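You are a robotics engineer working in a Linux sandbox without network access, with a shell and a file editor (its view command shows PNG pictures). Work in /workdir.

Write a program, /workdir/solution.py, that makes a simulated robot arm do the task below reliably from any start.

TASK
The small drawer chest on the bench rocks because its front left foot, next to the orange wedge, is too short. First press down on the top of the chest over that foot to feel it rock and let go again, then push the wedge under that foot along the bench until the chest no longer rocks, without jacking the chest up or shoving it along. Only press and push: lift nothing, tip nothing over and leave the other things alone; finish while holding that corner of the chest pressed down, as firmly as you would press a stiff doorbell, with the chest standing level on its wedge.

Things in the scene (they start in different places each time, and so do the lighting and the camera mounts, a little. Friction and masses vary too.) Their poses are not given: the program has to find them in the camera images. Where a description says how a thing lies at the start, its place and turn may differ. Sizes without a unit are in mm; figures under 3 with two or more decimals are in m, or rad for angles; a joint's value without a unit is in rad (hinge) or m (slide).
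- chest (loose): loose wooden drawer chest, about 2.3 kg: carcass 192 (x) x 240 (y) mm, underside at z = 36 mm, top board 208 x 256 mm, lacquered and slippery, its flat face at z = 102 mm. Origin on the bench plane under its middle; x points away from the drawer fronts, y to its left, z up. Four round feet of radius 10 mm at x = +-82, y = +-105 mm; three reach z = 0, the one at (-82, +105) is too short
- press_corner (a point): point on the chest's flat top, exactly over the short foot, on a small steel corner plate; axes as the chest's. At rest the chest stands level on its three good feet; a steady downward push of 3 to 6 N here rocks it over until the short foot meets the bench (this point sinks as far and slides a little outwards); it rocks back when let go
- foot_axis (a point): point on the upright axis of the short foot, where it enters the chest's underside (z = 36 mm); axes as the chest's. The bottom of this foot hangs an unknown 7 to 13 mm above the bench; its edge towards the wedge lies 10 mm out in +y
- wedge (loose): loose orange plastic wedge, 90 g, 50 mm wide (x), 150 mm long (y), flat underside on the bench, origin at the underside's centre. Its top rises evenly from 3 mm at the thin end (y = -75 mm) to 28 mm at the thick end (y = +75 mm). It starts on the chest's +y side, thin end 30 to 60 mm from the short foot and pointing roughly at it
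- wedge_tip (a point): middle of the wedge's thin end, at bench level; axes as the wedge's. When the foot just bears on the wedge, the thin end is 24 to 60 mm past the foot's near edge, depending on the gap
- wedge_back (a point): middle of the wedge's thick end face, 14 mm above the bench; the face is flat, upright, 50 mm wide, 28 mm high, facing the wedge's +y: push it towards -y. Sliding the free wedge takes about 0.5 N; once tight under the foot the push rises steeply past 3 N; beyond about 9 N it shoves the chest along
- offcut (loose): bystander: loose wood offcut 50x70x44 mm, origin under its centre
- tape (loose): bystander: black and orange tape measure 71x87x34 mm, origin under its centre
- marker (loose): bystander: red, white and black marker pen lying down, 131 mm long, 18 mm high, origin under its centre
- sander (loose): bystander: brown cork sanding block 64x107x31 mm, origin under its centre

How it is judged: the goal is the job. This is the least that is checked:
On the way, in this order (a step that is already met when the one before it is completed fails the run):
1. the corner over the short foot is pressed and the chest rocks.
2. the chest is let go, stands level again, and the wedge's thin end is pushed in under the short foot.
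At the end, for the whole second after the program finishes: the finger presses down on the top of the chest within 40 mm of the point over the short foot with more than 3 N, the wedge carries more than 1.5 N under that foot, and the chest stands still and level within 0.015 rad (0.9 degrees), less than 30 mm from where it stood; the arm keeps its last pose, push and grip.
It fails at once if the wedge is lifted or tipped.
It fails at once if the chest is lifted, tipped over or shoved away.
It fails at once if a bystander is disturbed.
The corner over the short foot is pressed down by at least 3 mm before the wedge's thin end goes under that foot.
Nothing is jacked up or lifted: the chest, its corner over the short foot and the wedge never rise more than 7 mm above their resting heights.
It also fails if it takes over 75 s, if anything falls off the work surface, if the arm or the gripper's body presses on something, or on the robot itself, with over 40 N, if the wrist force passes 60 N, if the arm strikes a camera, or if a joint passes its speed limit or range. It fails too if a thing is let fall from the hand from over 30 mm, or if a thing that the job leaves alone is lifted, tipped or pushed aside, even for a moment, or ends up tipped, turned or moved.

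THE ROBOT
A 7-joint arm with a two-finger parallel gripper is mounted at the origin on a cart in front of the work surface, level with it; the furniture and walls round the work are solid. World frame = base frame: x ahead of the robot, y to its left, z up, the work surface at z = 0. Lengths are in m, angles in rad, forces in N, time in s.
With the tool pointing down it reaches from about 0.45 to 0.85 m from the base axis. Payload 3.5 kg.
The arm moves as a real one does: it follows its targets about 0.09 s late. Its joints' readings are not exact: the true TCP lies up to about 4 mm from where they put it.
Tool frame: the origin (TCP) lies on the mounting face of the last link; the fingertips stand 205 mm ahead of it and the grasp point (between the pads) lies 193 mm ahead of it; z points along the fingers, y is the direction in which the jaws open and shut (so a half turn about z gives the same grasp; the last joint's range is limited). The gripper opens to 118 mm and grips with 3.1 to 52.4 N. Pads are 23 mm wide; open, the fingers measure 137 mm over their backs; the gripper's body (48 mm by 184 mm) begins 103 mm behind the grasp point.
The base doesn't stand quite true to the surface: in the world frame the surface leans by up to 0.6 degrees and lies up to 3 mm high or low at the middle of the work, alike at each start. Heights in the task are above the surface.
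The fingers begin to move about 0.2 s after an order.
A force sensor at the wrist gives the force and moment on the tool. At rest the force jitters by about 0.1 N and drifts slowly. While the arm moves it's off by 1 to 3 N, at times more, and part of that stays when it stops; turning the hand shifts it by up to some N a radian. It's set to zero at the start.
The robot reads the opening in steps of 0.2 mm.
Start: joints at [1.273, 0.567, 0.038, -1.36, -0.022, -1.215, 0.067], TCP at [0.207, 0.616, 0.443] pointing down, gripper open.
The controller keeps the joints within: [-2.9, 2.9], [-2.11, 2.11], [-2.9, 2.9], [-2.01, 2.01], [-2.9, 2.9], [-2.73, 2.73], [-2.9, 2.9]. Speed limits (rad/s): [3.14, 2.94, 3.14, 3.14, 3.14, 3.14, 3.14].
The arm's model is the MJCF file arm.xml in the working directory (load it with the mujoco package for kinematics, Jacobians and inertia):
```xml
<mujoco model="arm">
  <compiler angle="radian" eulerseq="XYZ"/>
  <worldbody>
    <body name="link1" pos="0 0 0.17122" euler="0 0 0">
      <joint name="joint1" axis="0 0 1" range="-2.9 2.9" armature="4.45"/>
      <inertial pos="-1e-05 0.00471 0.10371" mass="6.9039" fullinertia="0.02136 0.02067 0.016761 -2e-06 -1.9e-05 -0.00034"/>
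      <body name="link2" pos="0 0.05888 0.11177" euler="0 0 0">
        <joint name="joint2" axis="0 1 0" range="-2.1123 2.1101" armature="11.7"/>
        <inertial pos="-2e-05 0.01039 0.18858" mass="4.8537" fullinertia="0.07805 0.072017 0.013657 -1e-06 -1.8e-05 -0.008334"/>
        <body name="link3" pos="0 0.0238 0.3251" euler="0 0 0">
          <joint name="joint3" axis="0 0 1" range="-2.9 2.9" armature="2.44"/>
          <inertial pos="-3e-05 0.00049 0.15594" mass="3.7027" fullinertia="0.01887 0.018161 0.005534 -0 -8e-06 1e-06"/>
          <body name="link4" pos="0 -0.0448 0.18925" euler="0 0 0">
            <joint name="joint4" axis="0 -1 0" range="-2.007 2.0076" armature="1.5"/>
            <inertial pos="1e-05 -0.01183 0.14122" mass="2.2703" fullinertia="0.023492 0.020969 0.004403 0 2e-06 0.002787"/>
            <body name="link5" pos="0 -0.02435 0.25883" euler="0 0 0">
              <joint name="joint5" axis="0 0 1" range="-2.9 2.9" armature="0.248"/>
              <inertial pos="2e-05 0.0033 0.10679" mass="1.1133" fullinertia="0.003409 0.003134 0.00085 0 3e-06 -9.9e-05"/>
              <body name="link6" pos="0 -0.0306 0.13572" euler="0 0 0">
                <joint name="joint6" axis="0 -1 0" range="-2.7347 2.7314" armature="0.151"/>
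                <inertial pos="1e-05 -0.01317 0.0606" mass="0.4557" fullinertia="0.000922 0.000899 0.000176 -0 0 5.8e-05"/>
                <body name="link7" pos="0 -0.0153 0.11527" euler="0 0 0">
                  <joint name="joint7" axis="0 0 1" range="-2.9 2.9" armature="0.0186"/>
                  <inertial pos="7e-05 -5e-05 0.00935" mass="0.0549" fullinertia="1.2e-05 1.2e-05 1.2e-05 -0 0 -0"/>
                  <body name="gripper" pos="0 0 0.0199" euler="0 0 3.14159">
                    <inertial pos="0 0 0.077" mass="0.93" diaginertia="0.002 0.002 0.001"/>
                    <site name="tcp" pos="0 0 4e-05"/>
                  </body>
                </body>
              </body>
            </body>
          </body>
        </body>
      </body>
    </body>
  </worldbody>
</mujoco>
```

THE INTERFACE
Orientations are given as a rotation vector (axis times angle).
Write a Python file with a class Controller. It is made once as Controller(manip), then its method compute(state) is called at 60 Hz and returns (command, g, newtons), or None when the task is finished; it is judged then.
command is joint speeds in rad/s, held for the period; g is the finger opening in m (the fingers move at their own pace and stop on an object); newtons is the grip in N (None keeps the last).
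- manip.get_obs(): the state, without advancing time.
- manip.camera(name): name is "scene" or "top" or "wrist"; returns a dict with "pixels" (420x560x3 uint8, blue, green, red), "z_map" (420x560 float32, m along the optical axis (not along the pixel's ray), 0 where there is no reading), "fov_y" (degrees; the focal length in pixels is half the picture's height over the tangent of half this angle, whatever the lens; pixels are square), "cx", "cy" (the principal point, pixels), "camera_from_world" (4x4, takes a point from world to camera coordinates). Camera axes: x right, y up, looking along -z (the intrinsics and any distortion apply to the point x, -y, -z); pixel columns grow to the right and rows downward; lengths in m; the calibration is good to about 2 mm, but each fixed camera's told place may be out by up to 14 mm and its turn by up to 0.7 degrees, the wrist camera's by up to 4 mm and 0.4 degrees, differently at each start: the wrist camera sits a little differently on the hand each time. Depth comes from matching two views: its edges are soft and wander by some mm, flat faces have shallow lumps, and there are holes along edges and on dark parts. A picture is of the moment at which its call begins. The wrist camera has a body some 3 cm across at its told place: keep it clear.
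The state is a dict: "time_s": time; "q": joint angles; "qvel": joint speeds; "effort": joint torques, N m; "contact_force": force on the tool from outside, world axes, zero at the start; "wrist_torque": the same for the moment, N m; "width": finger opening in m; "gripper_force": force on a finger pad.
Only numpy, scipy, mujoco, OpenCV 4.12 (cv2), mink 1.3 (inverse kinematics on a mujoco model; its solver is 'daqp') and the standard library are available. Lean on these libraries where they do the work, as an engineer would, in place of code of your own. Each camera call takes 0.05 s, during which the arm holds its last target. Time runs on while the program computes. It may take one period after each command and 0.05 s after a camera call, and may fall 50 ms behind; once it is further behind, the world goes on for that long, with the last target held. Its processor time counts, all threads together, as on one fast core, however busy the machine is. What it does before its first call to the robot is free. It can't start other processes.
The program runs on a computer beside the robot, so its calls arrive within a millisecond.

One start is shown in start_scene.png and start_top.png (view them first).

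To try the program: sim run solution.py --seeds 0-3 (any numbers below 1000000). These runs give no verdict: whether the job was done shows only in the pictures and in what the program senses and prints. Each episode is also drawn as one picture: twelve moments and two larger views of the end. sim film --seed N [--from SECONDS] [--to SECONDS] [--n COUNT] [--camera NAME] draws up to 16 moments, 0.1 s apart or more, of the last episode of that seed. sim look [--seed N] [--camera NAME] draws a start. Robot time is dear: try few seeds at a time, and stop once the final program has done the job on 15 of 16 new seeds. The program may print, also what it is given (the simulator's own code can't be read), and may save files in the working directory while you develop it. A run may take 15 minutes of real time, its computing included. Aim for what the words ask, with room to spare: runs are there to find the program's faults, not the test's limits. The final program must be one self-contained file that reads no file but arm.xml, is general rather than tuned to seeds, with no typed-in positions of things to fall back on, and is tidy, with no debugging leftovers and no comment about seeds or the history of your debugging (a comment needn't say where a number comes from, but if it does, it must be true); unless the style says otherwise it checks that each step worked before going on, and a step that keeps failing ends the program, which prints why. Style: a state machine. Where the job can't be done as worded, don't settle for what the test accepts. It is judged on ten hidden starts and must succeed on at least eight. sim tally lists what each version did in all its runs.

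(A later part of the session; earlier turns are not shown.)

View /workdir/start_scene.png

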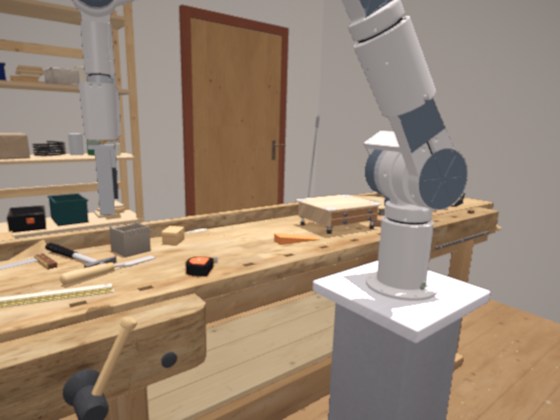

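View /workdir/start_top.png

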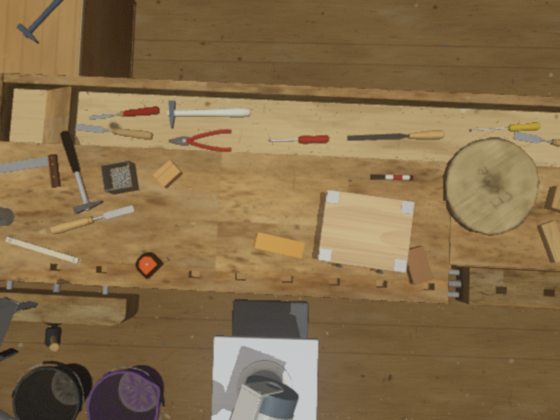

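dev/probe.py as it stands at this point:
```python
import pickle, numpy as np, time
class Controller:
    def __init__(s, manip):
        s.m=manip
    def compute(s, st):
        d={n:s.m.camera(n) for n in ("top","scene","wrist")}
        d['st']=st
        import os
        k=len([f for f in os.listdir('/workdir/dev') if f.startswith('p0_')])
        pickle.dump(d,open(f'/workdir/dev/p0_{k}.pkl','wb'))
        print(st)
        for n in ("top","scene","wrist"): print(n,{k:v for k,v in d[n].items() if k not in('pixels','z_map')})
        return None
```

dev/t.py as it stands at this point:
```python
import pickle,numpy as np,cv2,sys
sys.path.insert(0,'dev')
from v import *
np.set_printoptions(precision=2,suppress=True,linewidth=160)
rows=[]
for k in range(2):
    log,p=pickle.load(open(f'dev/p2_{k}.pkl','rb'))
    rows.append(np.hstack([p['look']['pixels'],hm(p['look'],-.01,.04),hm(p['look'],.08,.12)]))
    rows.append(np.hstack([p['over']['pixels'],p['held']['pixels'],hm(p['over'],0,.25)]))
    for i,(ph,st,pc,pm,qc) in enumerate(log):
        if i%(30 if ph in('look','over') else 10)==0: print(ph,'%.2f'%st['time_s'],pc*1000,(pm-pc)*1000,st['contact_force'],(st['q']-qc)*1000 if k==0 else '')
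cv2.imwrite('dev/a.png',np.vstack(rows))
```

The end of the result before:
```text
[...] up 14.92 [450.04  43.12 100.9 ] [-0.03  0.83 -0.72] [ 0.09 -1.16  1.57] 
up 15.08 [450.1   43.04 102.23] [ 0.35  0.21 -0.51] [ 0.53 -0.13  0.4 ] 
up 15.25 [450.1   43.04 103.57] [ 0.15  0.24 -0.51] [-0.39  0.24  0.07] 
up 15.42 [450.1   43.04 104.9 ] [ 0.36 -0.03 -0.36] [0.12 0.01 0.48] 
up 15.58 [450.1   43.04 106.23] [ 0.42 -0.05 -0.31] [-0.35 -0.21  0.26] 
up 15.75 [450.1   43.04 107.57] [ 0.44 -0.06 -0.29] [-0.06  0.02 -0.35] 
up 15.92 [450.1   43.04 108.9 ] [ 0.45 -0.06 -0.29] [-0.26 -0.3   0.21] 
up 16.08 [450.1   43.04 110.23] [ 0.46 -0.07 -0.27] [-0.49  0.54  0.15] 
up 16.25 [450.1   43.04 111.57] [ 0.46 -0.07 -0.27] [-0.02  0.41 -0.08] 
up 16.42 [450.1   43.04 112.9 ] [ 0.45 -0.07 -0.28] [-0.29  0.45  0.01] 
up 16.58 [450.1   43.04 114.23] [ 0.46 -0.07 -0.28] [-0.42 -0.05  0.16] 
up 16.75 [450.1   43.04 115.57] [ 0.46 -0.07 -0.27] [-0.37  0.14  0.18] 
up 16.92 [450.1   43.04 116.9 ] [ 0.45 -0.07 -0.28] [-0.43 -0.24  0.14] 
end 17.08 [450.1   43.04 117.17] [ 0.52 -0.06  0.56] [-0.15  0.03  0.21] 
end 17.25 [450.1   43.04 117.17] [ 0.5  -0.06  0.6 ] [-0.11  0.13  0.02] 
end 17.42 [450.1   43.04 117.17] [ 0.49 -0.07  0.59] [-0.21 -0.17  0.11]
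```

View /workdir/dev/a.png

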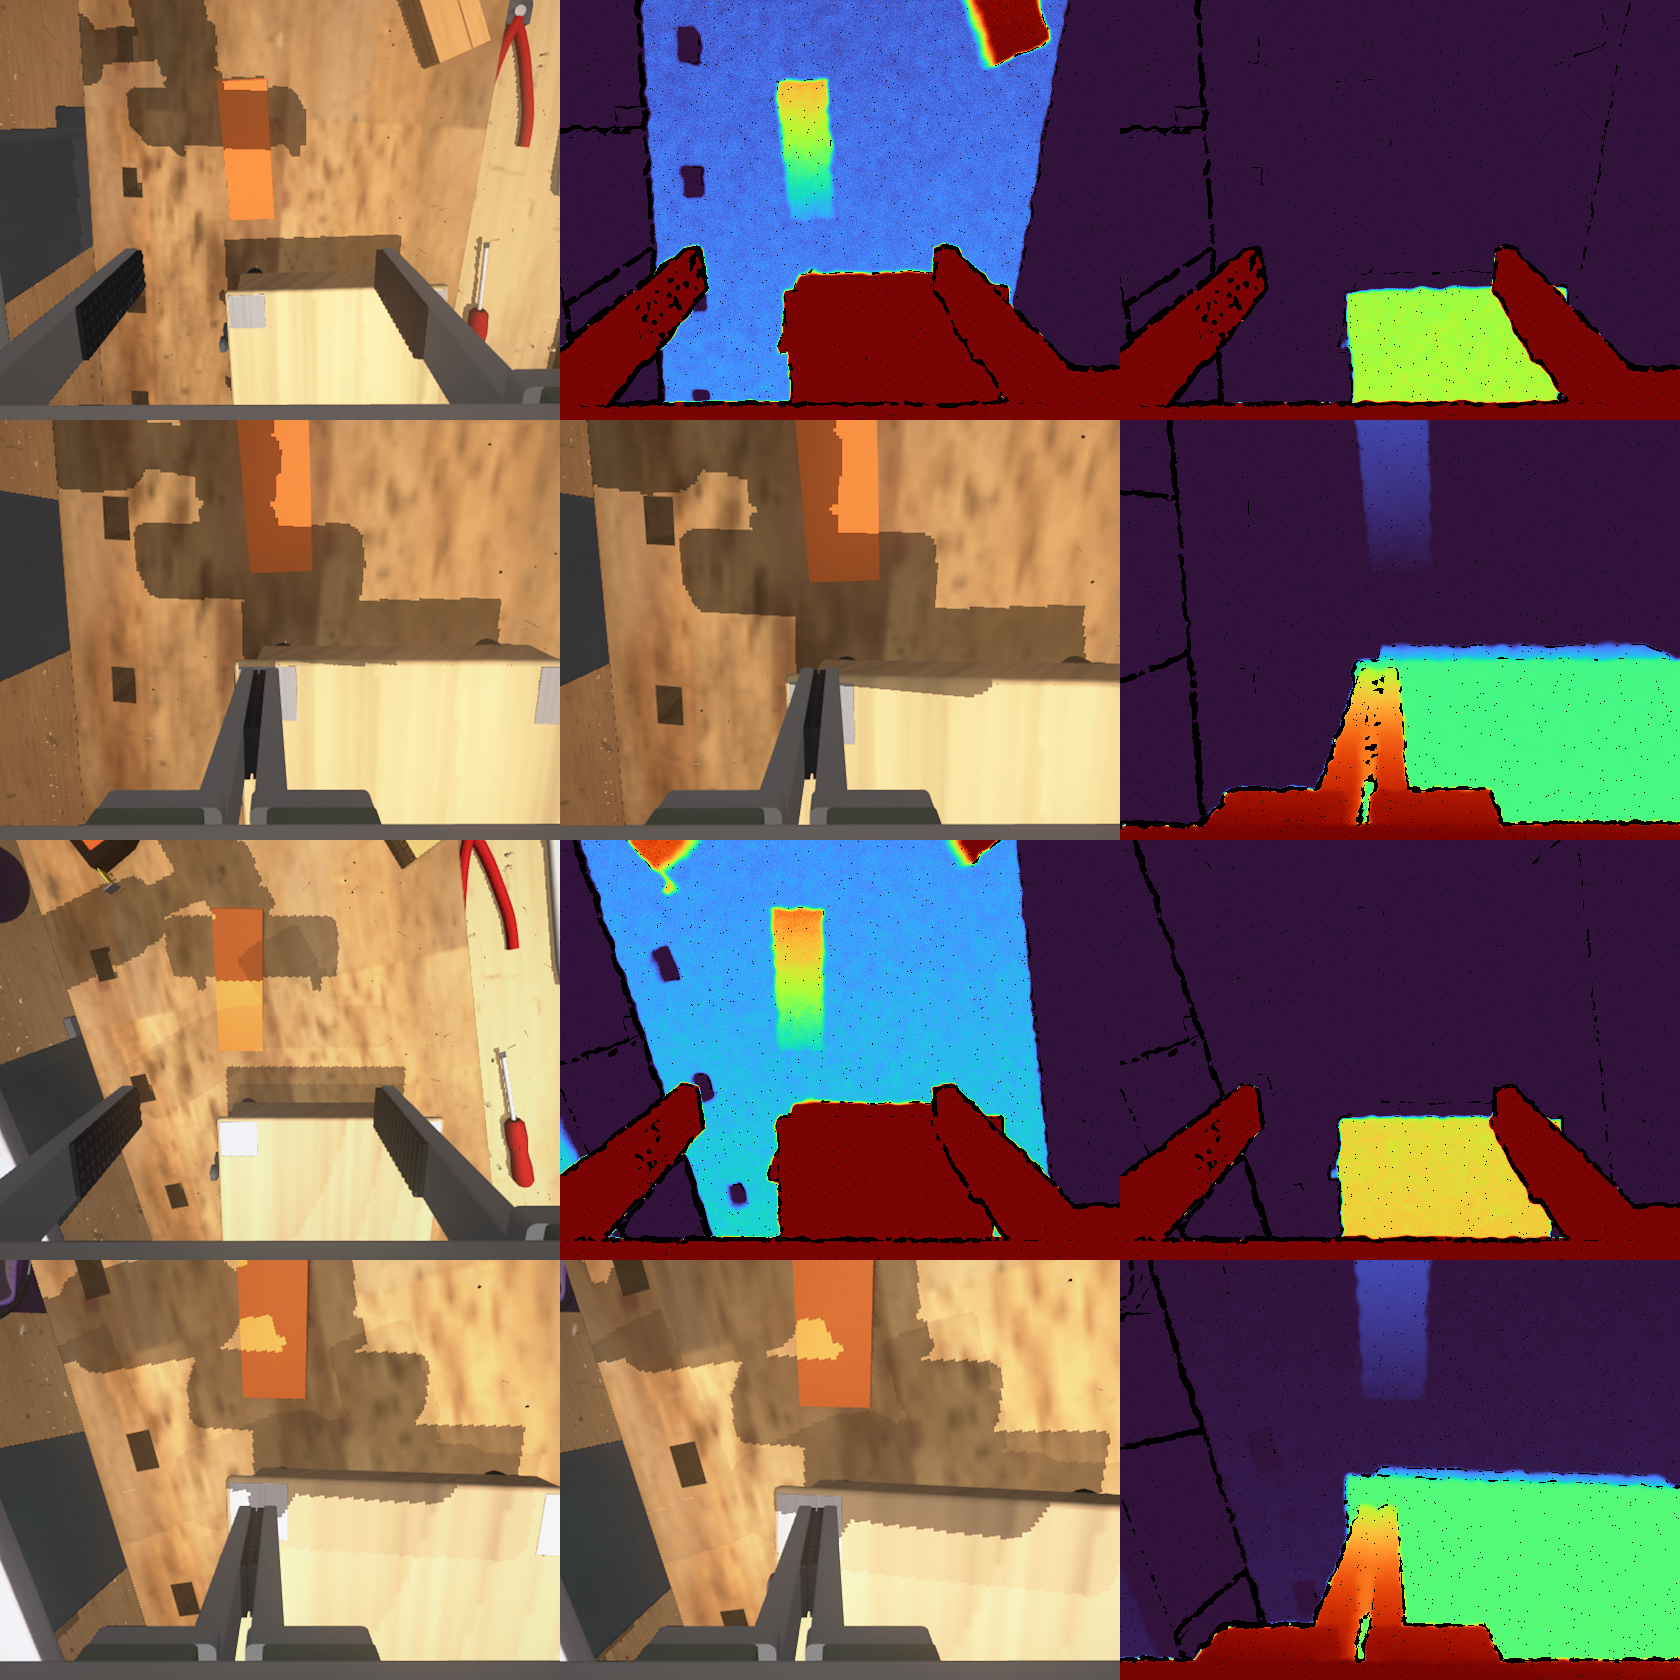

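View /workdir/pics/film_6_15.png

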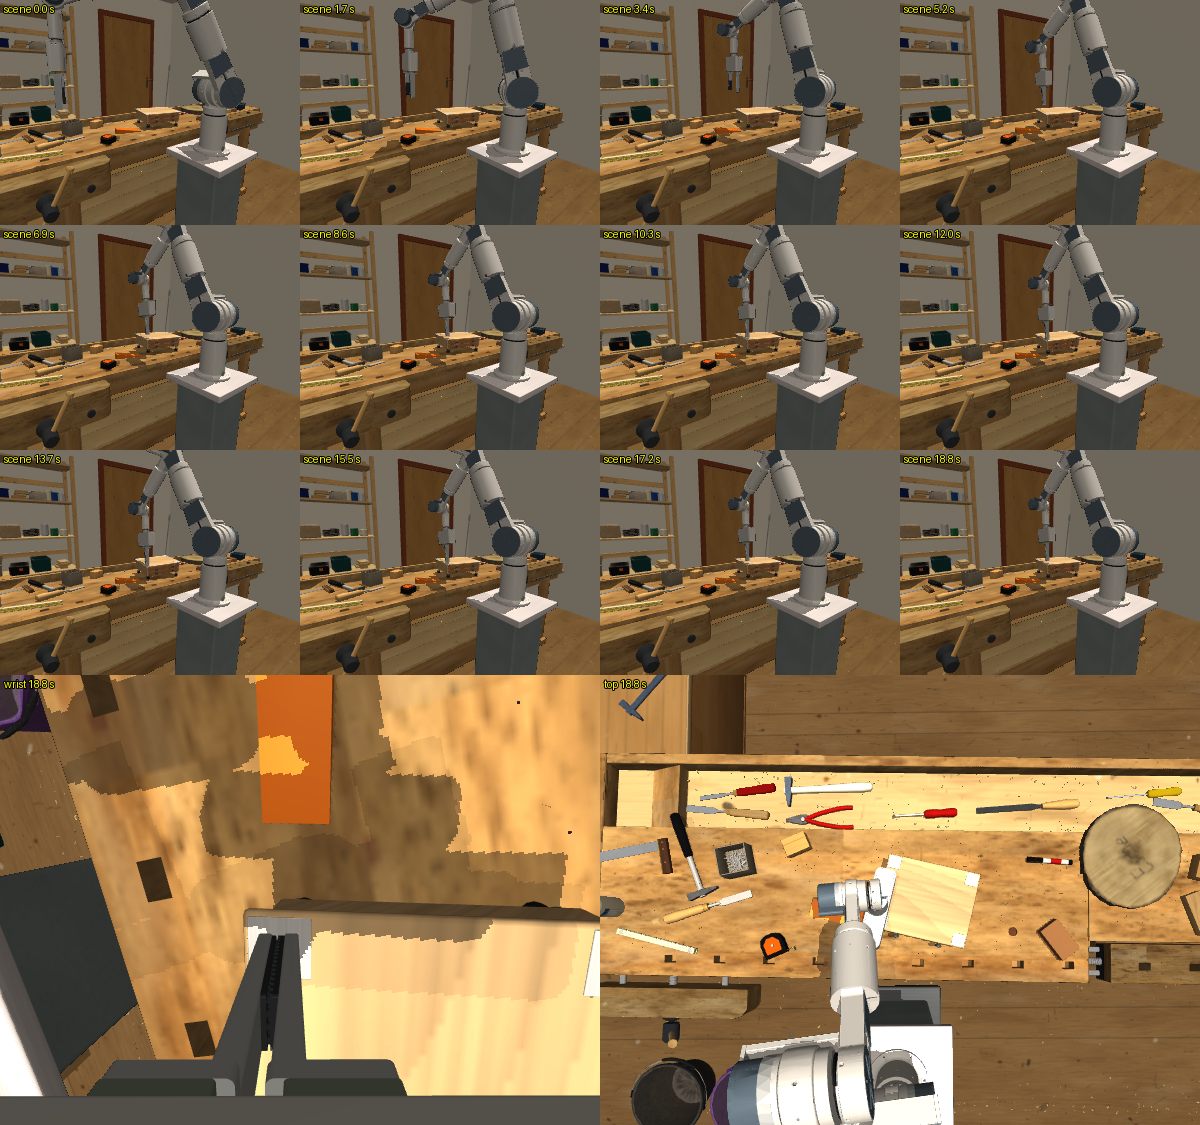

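```bash
cd /workdir; cat > solution.py <<'E'
"""Steady a rocking drawer chest by pushing a wedge under its short foot.

State machine:

    SURVEY -> INSPECT -> ROCK -> CHECK_LEVEL -> PUSH -> CHECK_WEDGE -> PRESS -> DONE

Each state is a generator that yields joint speeds and returns the next state.
A state whose check fails raises StepFailed, which names the state to resume
from; a step that keeps failing ends the program. Things are found by their
shape in the depth images, so neither colour nor lighting matters.
"""
from collections import Counter, deque
from dataclasses import dataclass
from enum import Enum, auto

import cv2
import mink
import mujoco
import numpy as np
from scipy.optimize import least_squares
from scipy.spatial.transform import Rotation, Slerp
from scipy.special import expit

DT = 1 / 60
UP = np.array([0.0, 0.0, 1.0])
MAX_TRIES = 3
TIME_LIMIT = 73.0

# Chest, in its own frame.
TOP_SIZE = np.array([0.208, 0.256])
TOP_HEIGHT = 0.102
FOOT = np.array([-0.082, 0.105])
FOOT_RADIUS = 0.010
# It rocks about the diagonal through the short foot's two neighbours.
OUTWARD = np.array([-FOOT[1], -FOOT[0]]) / np.linalg.norm(FOOT)
ROCK_LEVER = FOOT @ OUTWARD

# Wedge.
WEDGE_WIDTH, WEDGE_LENGTH = 0.050, 0.150
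WEDGE_THIN, WEDGE_THICK = 0.003, 0.028
WEDGE_SLOPE = (WEDGE_THICK - WEDGE_THIN) / WEDGE_LENGTH

# Arm and hand.
TCP_TO_TIP = 0.205
WRIST_TO_TIP = 0.340
SHOULDER = np.array([0.0, 0.0, 0.283])
MIN_WRIST_REACH = 0.52       # keeps the elbow off its limit
PAD_HALF_WIDTH = 0.0115
OPEN, SHUT = 0.118, 0.0
FORK = 0.018                 # two fingers on the wedge's back keep it straight
GRIP_FORCE = 20.0

# Places of the fingertips.
VIEWPOINT = (-0.06, 0.19, 0.24)   # in the chest's frame
HOVER = 0.014                # above the chest's top
TRAVEL_HEIGHT = 0.15
PUSH_HEIGHT = 0.013
STANDOFF = 0.015             # between the fingers and the wedge's back
CREEP_ZONE = 0.020           # the push is slow this far ahead of the expected fit

# Forces.
TOUCH_FORCE = 1.3
BOTTOM_FORCE = 8.5           # more than it takes to rock the chest
TIGHT_FORCE = 3.0
BUMP_FORCE = 6.0
HOLD_FORCE = 9.0

# What the checks accept.
MIN_ROCK = 0.004
MAX_TILT = 0.012
MAX_SINK = 0.0012
MAX_SHIFT = 0.015
MAX_OFF_CENTRE = 0.018


class State(Enum):
    SURVEY = auto()
    INSPECT = auto()
    ROCK = auto()
    CHECK_LEVEL = auto()
    PUSH = auto()
    CHECK_WEDGE = auto()
    PRESS = auto()
    DONE = auto()


class StepFailed(Exception):
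    """A failed check. The job resumes from `resume`, or else repeats the state."""

    def __init__(self, why, resume=None):
        super().__init__(why)
        self.resume = resume


class GiveUp(Exception):
    """A failure that trying again cannot mend."""


# ---------------------------------------------------------------- perception

@dataclass
class Pose:
    """Place and turn of a thing on the bench."""
    xy: np.ndarray
    yaw: float

    @property
    def axes(self):
        c, s = np.cos(self.yaw), np.sin(self.yaw)
        return np.array([[c, -s], [s, c]])

    def to_world(self, local):
        return self.xy + np.asarray(local) @ self.axes.T

    def to_local(self, world):
        return (np.asarray(world) - self.xy) @ self.axes


@dataclass
class Plane:
    slope: np.ndarray
    offset: float

    def z(self, xy):
        return xy @ self.slope + self.offset

    def point(self, xy, height):
        return np.append(xy, self.z(xy) + height)

    @staticmethod
    def fit(points, bands):
        """Fit the dominant, nearly level plane, keeping an ever narrower band."""
        if len(points) < 500:
            raise StepFailed("too few depth readings on a flat face")
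        points = points[::1 + len(points) // 8000]
        plane = Plane(np.zeros(2), np.median(points[:, 2]))
        for band in bands:
            near = points[np.abs(points[:, 2] - plane.z(points[:, :2])) < band]
            design = np.column_stack([near[:, :2], np.ones(len(near))])
            fitted = np.linalg.lstsq(design, near[:, 2], rcond=None)[0]
            plane = Plane(fitted[:2], fitted[2])
        return plane


class DepthView:
    """A depth picture as world positions and heights above the bench."""

    def __init__(self, shot, bands):
        depth = shot["z_map"]
        rows, cols = np.indices(depth.shape)
        focal = depth.shape[0] / 2 / np.tan(np.radians(shot["fov_y"]) / 2)
        local = np.dstack([(cols - shot["cx"]) / focal * depth,
                           (shot["cy"] - rows) / focal * depth, -depth])
        camera = np.linalg.inv(shot["camera_from_world"])
        self.points = local @ camera[:3, :3].T + camera[:3, 3]
        self.xy, z = self.points[..., :2], self.points[..., 2]
        self.bench = Plane.fit(self.points[(depth > 0) & (np.abs(z) < 0.03)], bands)
        self.height = np.where(depth > 0, z - self.bench.z(self.xy), np.nan)

    def blobs(self, low, high, min_pixels):
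        """Masks of the connected regions between two heights."""
        mask = ((self.height > low) & (self.height < high)).astype(np.uint8)
        mask = cv2.morphologyEx(mask, cv2.MORPH_OPEN, np.ones((3, 3), np.uint8))
        count, labels, stats, _ = cv2.connectedComponentsWithStats(mask)
        return [labels == i for i in range(1, count)
                if stats[i, cv2.CC_STAT_AREA] >= min_pixels]


def find_chest(view):
    """Rough pose of the chest from above, taking its drawers to face the robot."""
    found = []
    for blob in view.blobs(TOP_HEIGHT - 0.02, TOP_HEIGHT + 0.02, 1000):
        centre, size, angle = cv2.minAreaRect(view.xy[blob].astype(np.float32))
        if size[0] > size[1]:
            size, angle = size[::-1], angle + 90
        yaw = np.radians((angle + 90) % 180 - 90)
        found.append((np.abs(size - TOP_SIZE).max(), Pose(np.array(centre), yaw)))
    error, pose = min(found, key=lambda item: item[0], default=(np.inf, None))
    if error > 0.03:
        raise StepFailed("no top board of the chest's size is in sight")
    return pose


def outline(along, across, start, stop, step=0.005):
    """The greatest `across` in each strip of `along`, as (along, across) rows."""
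    strips = [(s + step / 2, across[(along >= s) & (along < s + step)])
              for s in np.arange(start, stop, step)]
    edge = np.array([(s, values.max()) for s, values in strips if len(values)])
    if len(edge) < 8:
        raise StepFailed("an edge of the chest's top is not in sight")
    return edge


def refine_chest(view, rough):
    """Pose and tilt of the chest, from its top's edges at the short foot's corner."""
    blobs = view.blobs(TOP_HEIGHT - 0.007, TOP_HEIGHT + 0.007, 3000)
    if not blobs:
        raise StepFailed("the chest's top is not in sight at its level height")
    top = view.points[max(blobs, key=np.count_nonzero)]
    x, y = rough.to_local(top[:, :2]).T
    side = rough.to_world(outline(x, y, -0.08, 0.05))
    front = rough.to_world(outline(y, -x, 0.02, 0.10)[:, ::-1] * [-1, 1])

    def misfit(p):
        pose = Pose(p[:2], p[2])
        return np.concatenate([pose.to_local(side)[:, 1] - TOP_SIZE[1] / 2,
                               pose.to_local(front)[:, 0] + TOP_SIZE[0] / 2])

    fit = least_squares(misfit, [*rough.xy, rough.yaw], loss="soft_l1", f_scale=0.002)
    if np.median(np.abs(fit.fun)) > 0.003:
        raise StepFailed("the edges in sight do not fit the chest's top")
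    tilt = np.linalg.norm(Plane.fit(top, (0.007, 0.003)).slope - view.bench.slope)
    return Pose(fit.x[:2], fit.x[2]), tilt


def wedge_height(pose, xy, blur=0.0015):
    """Height of the wedge at `xy`, with edges as soft as a depth picture's."""
    x, y = pose.to_local(xy).T
    inside = (expit((WEDGE_WIDTH / 2 - np.abs(x)) / blur)
              * expit((WEDGE_LENGTH / 2 - np.abs(y)) / blur))
    return inside * (WEDGE_THIN + WEDGE_SLOPE * (y + WEDGE_LENGTH / 2))


def find_wedge(view, chest):
    """Pose of the ramp that lies beside the short foot."""
    foot = chest.to_world(FOOT)
    clear_of_chest = chest.to_local(view.xy)[..., 1] > TOP_SIZE[1] / 2 + 0.008
    found = []
    for blob in view.blobs(0.016, WEDGE_THICK + 0.004, 1200):
        thick_half = np.median(view.xy[blob], axis=0)
        x, y = chest.to_local(thick_half) - FOOT
        if abs(x) > 0.08 or not 0.04 < y < 0.23:
            continue
        dx, dy = thick_half - foot
        guess = Pose(thick_half, np.arctan2(-dx, dy))
        guess.xy = guess.to_world([0, -WEDGE_LENGTH / 4])
        near = (np.abs(guess.to_local(view.xy)) < [0.045, 0.090]).all(axis=-1)
        near &= clear_of_chest & (view.height < WEDGE_THICK + 0.004)
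        xy, height = view.xy[near][::4], view.height[near][::4]
        fit = least_squares(lambda p: wedge_height(Pose(p[:2], p[2]), xy) - height,
                            [*guess.xy, guess.yaw], loss="soft_l1", f_scale=0.002,
                            x_scale=[1, 1, 20], max_nfev=40)
        found.append((np.mean(np.abs(fit.fun)), Pose(fit.x[:2], fit.x[2])))
    error, pose = min(found, key=lambda item: item[0], default=(np.inf, None))
    if error > 0.0025:
        raise StepFailed("no wedge is in sight beside the short foot")
    return pose


# -------------------------------------------------------------------- motion

def hand_rotation(yaw, *tips):
    """Fingers down, jaws along the x axis of a frame turned by `yaw`.

    Near the base the hand leans, in the plane of its jaws, just enough for
    the fingertips to reach all of `tips`.
    """
    down = Rotation.from_matrix([[0, 1, 0], [1, 0, 0], [0, 0, -1]])
    for lean in np.radians(np.arange(31)):
        rotation = Rotation.from_euler("ZY", [yaw, lean]) * down
        wrists = np.array(tips) - rotation.apply(WRIST_TO_TIP * UP)
        if np.linalg.norm(wrists - SHOULDER, axis=1).min() > MIN_WRIST_REACH:
            return rotation
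    raise GiveUp("the work is too near the robot's base")


class Arm:
    """Cartesian moves of the fingertips, as generators of joint speeds."""

    def __init__(self):
        spec = mujoco.MjSpec.from_file("arm.xml")
        spec.body("gripper").add_site(name="tip", pos=TCP_TO_TIP * UP)
        model = spec.compile()
        self.commanded = mink.Configuration(model)
        self.measured = mink.Configuration(model)
        self.tip_task = mink.FrameTask("tip", "site", 1.0, 0.3, lm_damping=1e-3)
        self.elbow_task = mink.PostureTask(model, [0, 0, 0.01, 0, 0, 0, 0], gain=0.02)
        self.elbow_task.set_target(np.zeros(model.nq))
        self.limits = [
            mink.ConfigurationLimit(model, min_distance_from_limits=0.03),
            mink.VelocityLimit(model, {model.joint(i).name: 1.5 for i in range(model.njnt)}),
        ]
        self.forces = deque(maxlen=24)
        self.opening = OPEN
        self.tip = self.target = self.rotation = None

    def sense(self, state):
        self.measured.update(state["q"])
        pose = self.measured.get_transform_frame_to_world("tip", "site")
        self.tip = pose.translation().copy()
        self.forces.append(np.array(state["contact_force"]))
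        if self.target is None:
            self.commanded.update(state["q"])
            self.target = self.tip
            self.rotation = Rotation.from_matrix(pose.rotation().as_matrix())

    def force(self, samples=4):
        """Mean of the latest force readings."""
        return np.mean(list(self.forces)[-samples:], axis=0)

    def tare(self):
        """The sensor's present offset, to be subtracted from later readings."""
        return self.force(self.forces.maxlen)

    def step(self, velocity=0.0):
        """Advance the target by one period and give the joint speeds that track it."""
        self.target = self.target + velocity * DT
        self.tip_task.set_target(mink.SE3.from_rotation_and_translation(
            mink.SO3.from_matrix(self.rotation.as_matrix()), self.target))
        speeds = mink.solve_ik(self.commanded, [self.tip_task, self.elbow_task], DT,
                               "daqp", damping=1e-6, limits=self.limits)
        self.commanded.integrate_inplace(speeds, DT)
        return speeds

    def wait(self, seconds):
        for _ in range(round(seconds / DT)):
            yield self.step()

    def move(self, goal, rotation=None, speed=0.15, stop=lambda: False):
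        """Minimum-jerk straight move at a mean `speed`; False if `stop` cut it short."""
        rotation = self.rotation if rotation is None else rotation
        start = self.target
        turn = Slerp([0, 1], Rotation.concatenate([self.rotation, rotation]))
        seconds = max(0.6, np.linalg.norm(goal - start) / speed,
                      (rotation * self.rotation.inv()).magnitude() / 0.4)
        for u in np.linspace(0, 1, round(seconds / DT) + 1)[1:]:
            if stop():
                return False
            share = min(1.0, u ** 3 * (10 - 15 * u + 6 * u * u))
            self.target, self.rotation = start + share * (goal - start), turn(share)
            yield self.step()
        return True

    def creep(self, velocity, distance, stop):
        """Steady move until `stop`; False if `distance` ran out first."""
        for _ in range(round(distance / np.linalg.norm(velocity) / DT)):
            if stop():
                return True
            yield self.step(velocity)
        return False

    def settle(self, seconds=0.45):
        """Come to rest, and check that the target was reached."""
        yield from self.wait(seconds)
        if np.linalg.norm(self.tip - self.target) > 0.005:
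            raise GiveUp("the arm cannot reach its target")


# ------------------------------------------------------------- state machine

class Controller:
    def __init__(self, manip):
        self.manip = manip
        self.arm = Arm()
        self.time = 0.0
        self.view = None          # latest close view
        self.chest = self.wedge = None
        self.chest_start = None   # where the chest stood at first
        self.top_z = None         # fingertip height on touching the level chest
        self.z_bias = 0.0         # height by touch less height by camera
        self.gap = None           # between the short foot and the bench
        self.machine = self.run()

    def compute(self, state):
        self.time = state["time_s"]
        self.arm.sense(state)
        if self.time > TIME_LIMIT:
            self.report("stopped: out of time")
            return None
        speeds = next(self.machine, None)
        return None if speeds is None else (speeds, self.arm.opening, GRIP_FORCE)

    def report(self, text):
        print(f"[{self.time:4.1f} s] {text}")

    def run(self):
        handlers = {
            State.SURVEY: self.survey,
            State.INSPECT: self.inspect,
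            State.ROCK: self.rock,
            State.CHECK_LEVEL: self.check_level,
            State.PUSH: self.push,
            State.CHECK_WEDGE: self.check_wedge,
            State.PRESS: self.press,
        }
        failures = Counter()
        state = State.SURVEY
        while state is not State.DONE:
            try:
                state = yield from handlers[state]()
            except (StepFailed, GiveUp) as failure:
                self.report(f"{state.name} failed: {failure}")
                failures[state] += 1
                if isinstance(failure, GiveUp) or failures[state] >= MAX_TRIES:
                    self.report("stopped: the job is not done")
                    yield from self.rise()
                    return
                state = failure.resume or state
        self.report("done")

    # States

    def survey(self):
        """Find the chest with the overhead camera."""
        yield from self.arm.wait(0.1)
        self.chest = find_chest(DepthView(self.manip.camera("top"), (0.02, 0.01, 0.006)))
        return State.INSPECT

    def inspect(self):
        """Measure the chest and the wedge from close by."""
        yield from self.look()
        return State.ROCK

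    def rock(self):
        """Press the corner until the short foot meets the bench, then let go."""
        arm = self.arm
        # The corner swings outwards as it sinks; the fingers go with it.
        swing = np.append(self.chest.axes @ OUTWARD * TOP_HEIGHT / ROCK_LEVER, -1.0)
        hover, zero = yield from self.touch_corner(swing)
        top_z = arm.tip[2]
        bottomed = yield from arm.creep(0.003 * swing, 0.018 * np.linalg.norm(swing),
                                        lambda: (arm.force(2) - zero)[2] > BOTTOM_FORCE)
        gap = top_z - arm.tip[2]
        yield from arm.wait(0.2)
        yield from arm.move(hover, speed=0.012)
        if not bottomed or gap < MIN_ROCK:
            raise StepFailed(f"no proper rock: the corner sank {gap * 1000:.1f} mm",
                             State.INSPECT)
        self.gap, self.top_z = gap, top_z
        self.z_bias = top_z - self.corner()[2]
        self.report(f"the chest rocks by {gap * 1000:.1f} mm")
        return State.CHECK_LEVEL

    def check_level(self):
        """See that the chest has rocked back."""
        tilt = yield from self.look()
        if tilt > MAX_TILT:
            raise StepFailed(f"the chest still leans by {tilt:.3f} rad")
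        return State.PUSH

    def push(self):
        """Push the wedge's back straight at the short foot until it is tight."""
        arm = self.arm
        foot = self.chest.to_world(FOOT)
        dx, dy = self.wedge.to_world([0, WEDGE_LENGTH / 2]) - foot
        lane = Pose(foot, np.arctan2(-dx, dy))

        def behind(distance):
            """Fingertip place that touches a wedge back this far from the foot."""
            return self.view.bench.point(lane.to_world([0, distance + PAD_HALF_WIDTH]),
                                         PUSH_HEIGHT + self.z_bias)

        now = np.hypot(dx, dy)
        fit = FOOT_RADIUS + WEDGE_LENGTH - self.expected_depth()
        slow = min(fit + CREEP_ZONE, now + STANDOFF)
        start, end = behind(now + STANDOFF), behind(fit - CREEP_ZONE)
        forward = (end - start) / np.linalg.norm(end - start)
        landing = np.abs(lane.to_local(self.view.xy) - lane.to_local(start[:2])) < [0.024, 0.015]
        if np.count_nonzero(self.view.height[landing.all(axis=-1)] > PUSH_HEIGHT) > 30:
            raise StepFailed("no room for the fingers behind the wedge", State.CHECK_LEVEL)

        arm.opening = FORK
        yield from arm.move(start + 0.05 * UP, hand_rotation(lane.yaw, start, end))
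        yield from arm.settle()
        zero = arm.tare()

        def bumped():
            return np.linalg.norm(arm.force() - zero) > BUMP_FORCE

        if not (yield from arm.move(start, speed=0.04, stop=bumped)):
            raise StepFailed("the fingers met something behind the wedge", State.CHECK_LEVEL)
        tight = False
        if (yield from arm.move(behind(slow), speed=0.025, stop=bumped)):
            yield from arm.wait(0.45)
            zero = arm.tare()
            tight = yield from arm.creep(0.005 * forward, np.linalg.norm(end - arm.target),
                                         lambda: (zero - arm.force()) @ forward > TIGHT_FORCE)
        yield from arm.move(arm.target - STANDOFF * forward, speed=0.02)
        if not tight:
            raise StepFailed("the wedge did not tighten where expected", State.CHECK_LEVEL)
        return State.CHECK_WEDGE

    def check_wedge(self):
        """See that the wedge lies under the foot and has not jacked the chest up."""
        tilt = yield from self.look()
        x, y = self.wedge.to_local(self.chest.to_world(FOOT))
        depth = y + WEDGE_LENGTH / 2 + FOOT_RADIUS
        self.report(f"the wedge is {depth * 1000:.0f} mm in (expected "
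                    f"{self.expected_depth() * 1000:.0f}), {x * 1000:.0f} mm off centre; "
                    f"the chest leans by {tilt:.3f} rad")
        if abs(x) > MAX_OFF_CENTRE or tilt > MAX_TILT:
            raise StepFailed("the chest does not stand squarely on the wedge")
        if depth < self.expected_depth() - CREEP_ZONE:
            raise StepFailed("the wedge is short of its place", State.PUSH)
        return State.PRESS

    def press(self):
        """Press the corner firmly, and keep it pressed if it no longer gives."""
        arm = self.arm
        hover, zero = yield from self.touch_corner(-UP)

        def load():
            return (arm.force() - zero)[2]

        def sink():
            return self.top_z - arm.tip[2]

        deadline = self.time + 6.0
        while load() < HOLD_FORCE - 0.5 and sink() < MAX_SINK and self.time < deadline:
            yield arm.step(-UP * max(0.0002, 0.00015 * (HOLD_FORCE - load())))
        yield from arm.wait(0.6)
        outcome = f"the corner sinks {sink() * 1000:.1f} mm under {load():.1f} N"
        if abs(sink()) > MAX_SINK or abs(load() - HOLD_FORCE) > 2.5:
            resume = State.CHECK_LEVEL if sink() > MAX_SINK else State.PRESS
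            yield from arm.move(hover, speed=0.015)
            raise StepFailed(outcome, resume)
        self.report(outcome)
        return State.DONE

    # Parts that the states share

    def corner(self):
        """The point on the chest's top over the short foot, as the camera saw it."""
        return self.view.bench.point(self.chest.to_world(FOOT), TOP_HEIGHT)

    def expected_depth(self):
        """How far past the foot's near edge the thin end lies when the foot bears."""
        return (self.gap - WEDGE_THIN) / WEDGE_SLOPE

    def rise(self):
        """Go straight up until the fingers are clear of everything."""
        if self.arm.target[2] < TRAVEL_HEIGHT:
            yield from self.arm.move(np.append(self.arm.target[:2], TRAVEL_HEIGHT))

    def look(self):
        """Update the chest and the wedge from the wrist camera; give the chest's tilt."""
        arm = self.arm
        viewpoint = np.append(self.chest.to_world(VIEWPOINT[:2]), VIEWPOINT[2])
        yield from self.rise()
        arm.opening = OPEN
        yield from arm.move(viewpoint, hand_rotation(self.chest.yaw, viewpoint), speed=0.2)
        yield from arm.settle()
        self.view = DepthView(self.manip.camera("wrist"), (0.012, 0.005, 0.002))
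        self.chest, tilt = refine_chest(self.view, self.chest)
        self.wedge = find_wedge(self.view, self.chest)
        self.chest_start = self.chest_start or self.chest
        if np.linalg.norm(self.chest.xy - self.chest_start.xy) > MAX_SHIFT:
            raise GiveUp("the chest has been shoved along")
        return tilt

    def touch_corner(self, direction):
        """Bring the shut fingers onto the corner along `direction` (whose z is -1).

        Gives the place the approach began from and the force sensor's offset.
        """
        arm = self.arm
        corner = self.corner() + self.z_bias * UP
        hover = corner - HOVER * direction
        arm.opening = SHUT
        yield from arm.move(hover, hand_rotation(self.chest.yaw, corner), speed=0.09)
        yield from arm.settle(0.6)
        zero = arm.tare()
        if self.top_z is None:
            speed = 0.004
        else:
            # The height is known, and the wedged corner is stiff: meet it slowly.
            speed = 0.001
            yield from arm.move(corner - 0.002 * direction, speed=0.012,
                                stop=lambda: (arm.force(2) - zero)[2] > 2 * TOUCH_FORCE)
        reach = (arm.target[2] - corner[2] + 0.010) * np.linalg.norm(direction)
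        if not (yield from arm.creep(speed * direction, reach,
                                     lambda: (arm.force() - zero)[2] > TOUCH_FORCE)):
            raise StepFailed("the fingers did not meet the chest's top", State.INSPECT)
        return hover, zero
E
cat > dev/tail.py <<'E'

import pickle as _pk, os as _os
_C=Controller
class _M:
    def __init__(s,m): s.m=m; s.pics=[]
    def camera(s,n):
        c=s.m.camera(n); s.pics.append((n,c)); return c
class Controller(_C):
    def __init__(s,m):
        s._m=_M(m); super().__init__(s._m); s._log=[]; s._end=None
    def compute(s,st):
        if s._end is None:
            r=super().compute(st)
            if r is None: s._end=st['time_s']
        else: s.arm.sense(st)
        g=s.machine.gi_yieldfrom if s._end is None else None
        nm=[]
        while g is not None: nm.append(g.__name__); g=g.gi_yieldfrom
        s._log.append(('/'.join(nm),st,s.arm.target.copy(),s.arm.tip.copy()))
        if s._end is None: return r
        if st['time_s']<s._end+1: return np.zeros(7),s.arm.opening,None
        s._m.camera('wrist')
        k='%08x'%(hash(s._m.pics[0][1]['camera_from_world'].sum())&0xffffffff)
        _pk.dump((s._log,s._m.pics),open(f'/workdir/dev/r_{k}.pkl','wb')); print('log',k,'chest',s.chest_start,'now',s.chest)
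E
cat > dev/t.py <<'E'
import pickle,numpy as np,sys,time
sys.path.insert(0,'.')
from solution import *
for k in range(4):
    d=pickle.load(open(f'dev/p0_{k}.pkl','rb'));print(find_chest(DepthView(d['top'],(.02,.01,.006))))
for k in range(2):
    log,p=pickle.load(open(f'dev/p2_{k}.pkl','rb'))
    c=find_chest(DepthView(p['top'],(.02,.01,.006)));print(c)
    for n in('look','look2'):
        t=time.time();v=DepthView(p[n],(.012,.005,.002));c2,tilt=refine_chest(v,c);w=find_wedge(v,c2)
        print(v.bench,c2,tilt,w,w.to_local(c2.to_world(FOOT)),time.time()-t)
E
python dev/t.py
```

```text
Pose(xy=array([ 0.59625322, -0.15376593]), yaw=np.float64(-0.1965827006027985))
Pose(xy=array([ 0.48400283, -0.08143272]), yaw=np.float64(-0.28727239046770287))
Pose(xy=array([ 0.60161537, -0.09904826]), yaw=np.float64(-0.04787844323549905))
Pose(xy=array([ 0.55469096, -0.10447221]), yaw=np.float64(0.04531918703982493))
Pose(xy=array([ 0.55469096, -0.10447221]), yaw=np.float64(0.04531918703982493))
Plane(slope=array([ 0.00117079, -0.00809152]), offset=np.float64(-0.00274537720005269)) Pose(xy=array([ 0.56139407, -0.12410194]), yaw=np.float64(0.06338729894547791)) 0.001239560011605731 Pose(xy=array([0.45830259, 0.11658271]), yaw=np.float64(0.08893247086772024)) [ 0.00201631 -0.14182937] 0.03433632850646973
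Plane(slope=array([ 0.00093554, -0.00829249]), offset=np.float64(-0.0026215553834768664)) Pose(xy=array([ 0.56136664, -0.12389909]), yaw=np.float64(0.0647400318597952)) 0.0008298745373743597 Pose(xy=array([0.45832856, 0.11672392]), yaw=np.float64(0.09419200929330038)) [ 0.00107764 -0.14187821] 0.03831791877746582
Pose(xy=array([ 0.5078693 , -0.07816619]), yaw=np.float64(-0.23120139792884753))
Plane(slope=array([-0.00175164, -0.01198473]), offset=np.float64(0.004057355227926367)) Pose(xy=array([ 0.50171718, -0.08614962]), yaw=np.float64(-0.24446093579816444)) 0.0011852393646467094 Pose(xy=array([0.46904499, 0.17198399]), yaw=np.float64(-0.22897560317452342)) [ 0.01004632 -0.13772309] 0.03346824645996094
Plane(slope=array([-0.00169649, -0.01174435]), offset=np.float64(0.0039935356459439375)) Pose(xy=array([ 0.50236638, -0.08674169]), yaw=np.float64(-0.23859786783460132)) 0.0008392937580892614 Pose(xy=array([0.46892683, 0.17202361]), yaw=np.float64(-0.22804628203062263)) [ 0.01018657 -0.13864664] 0.03198075294494629
```

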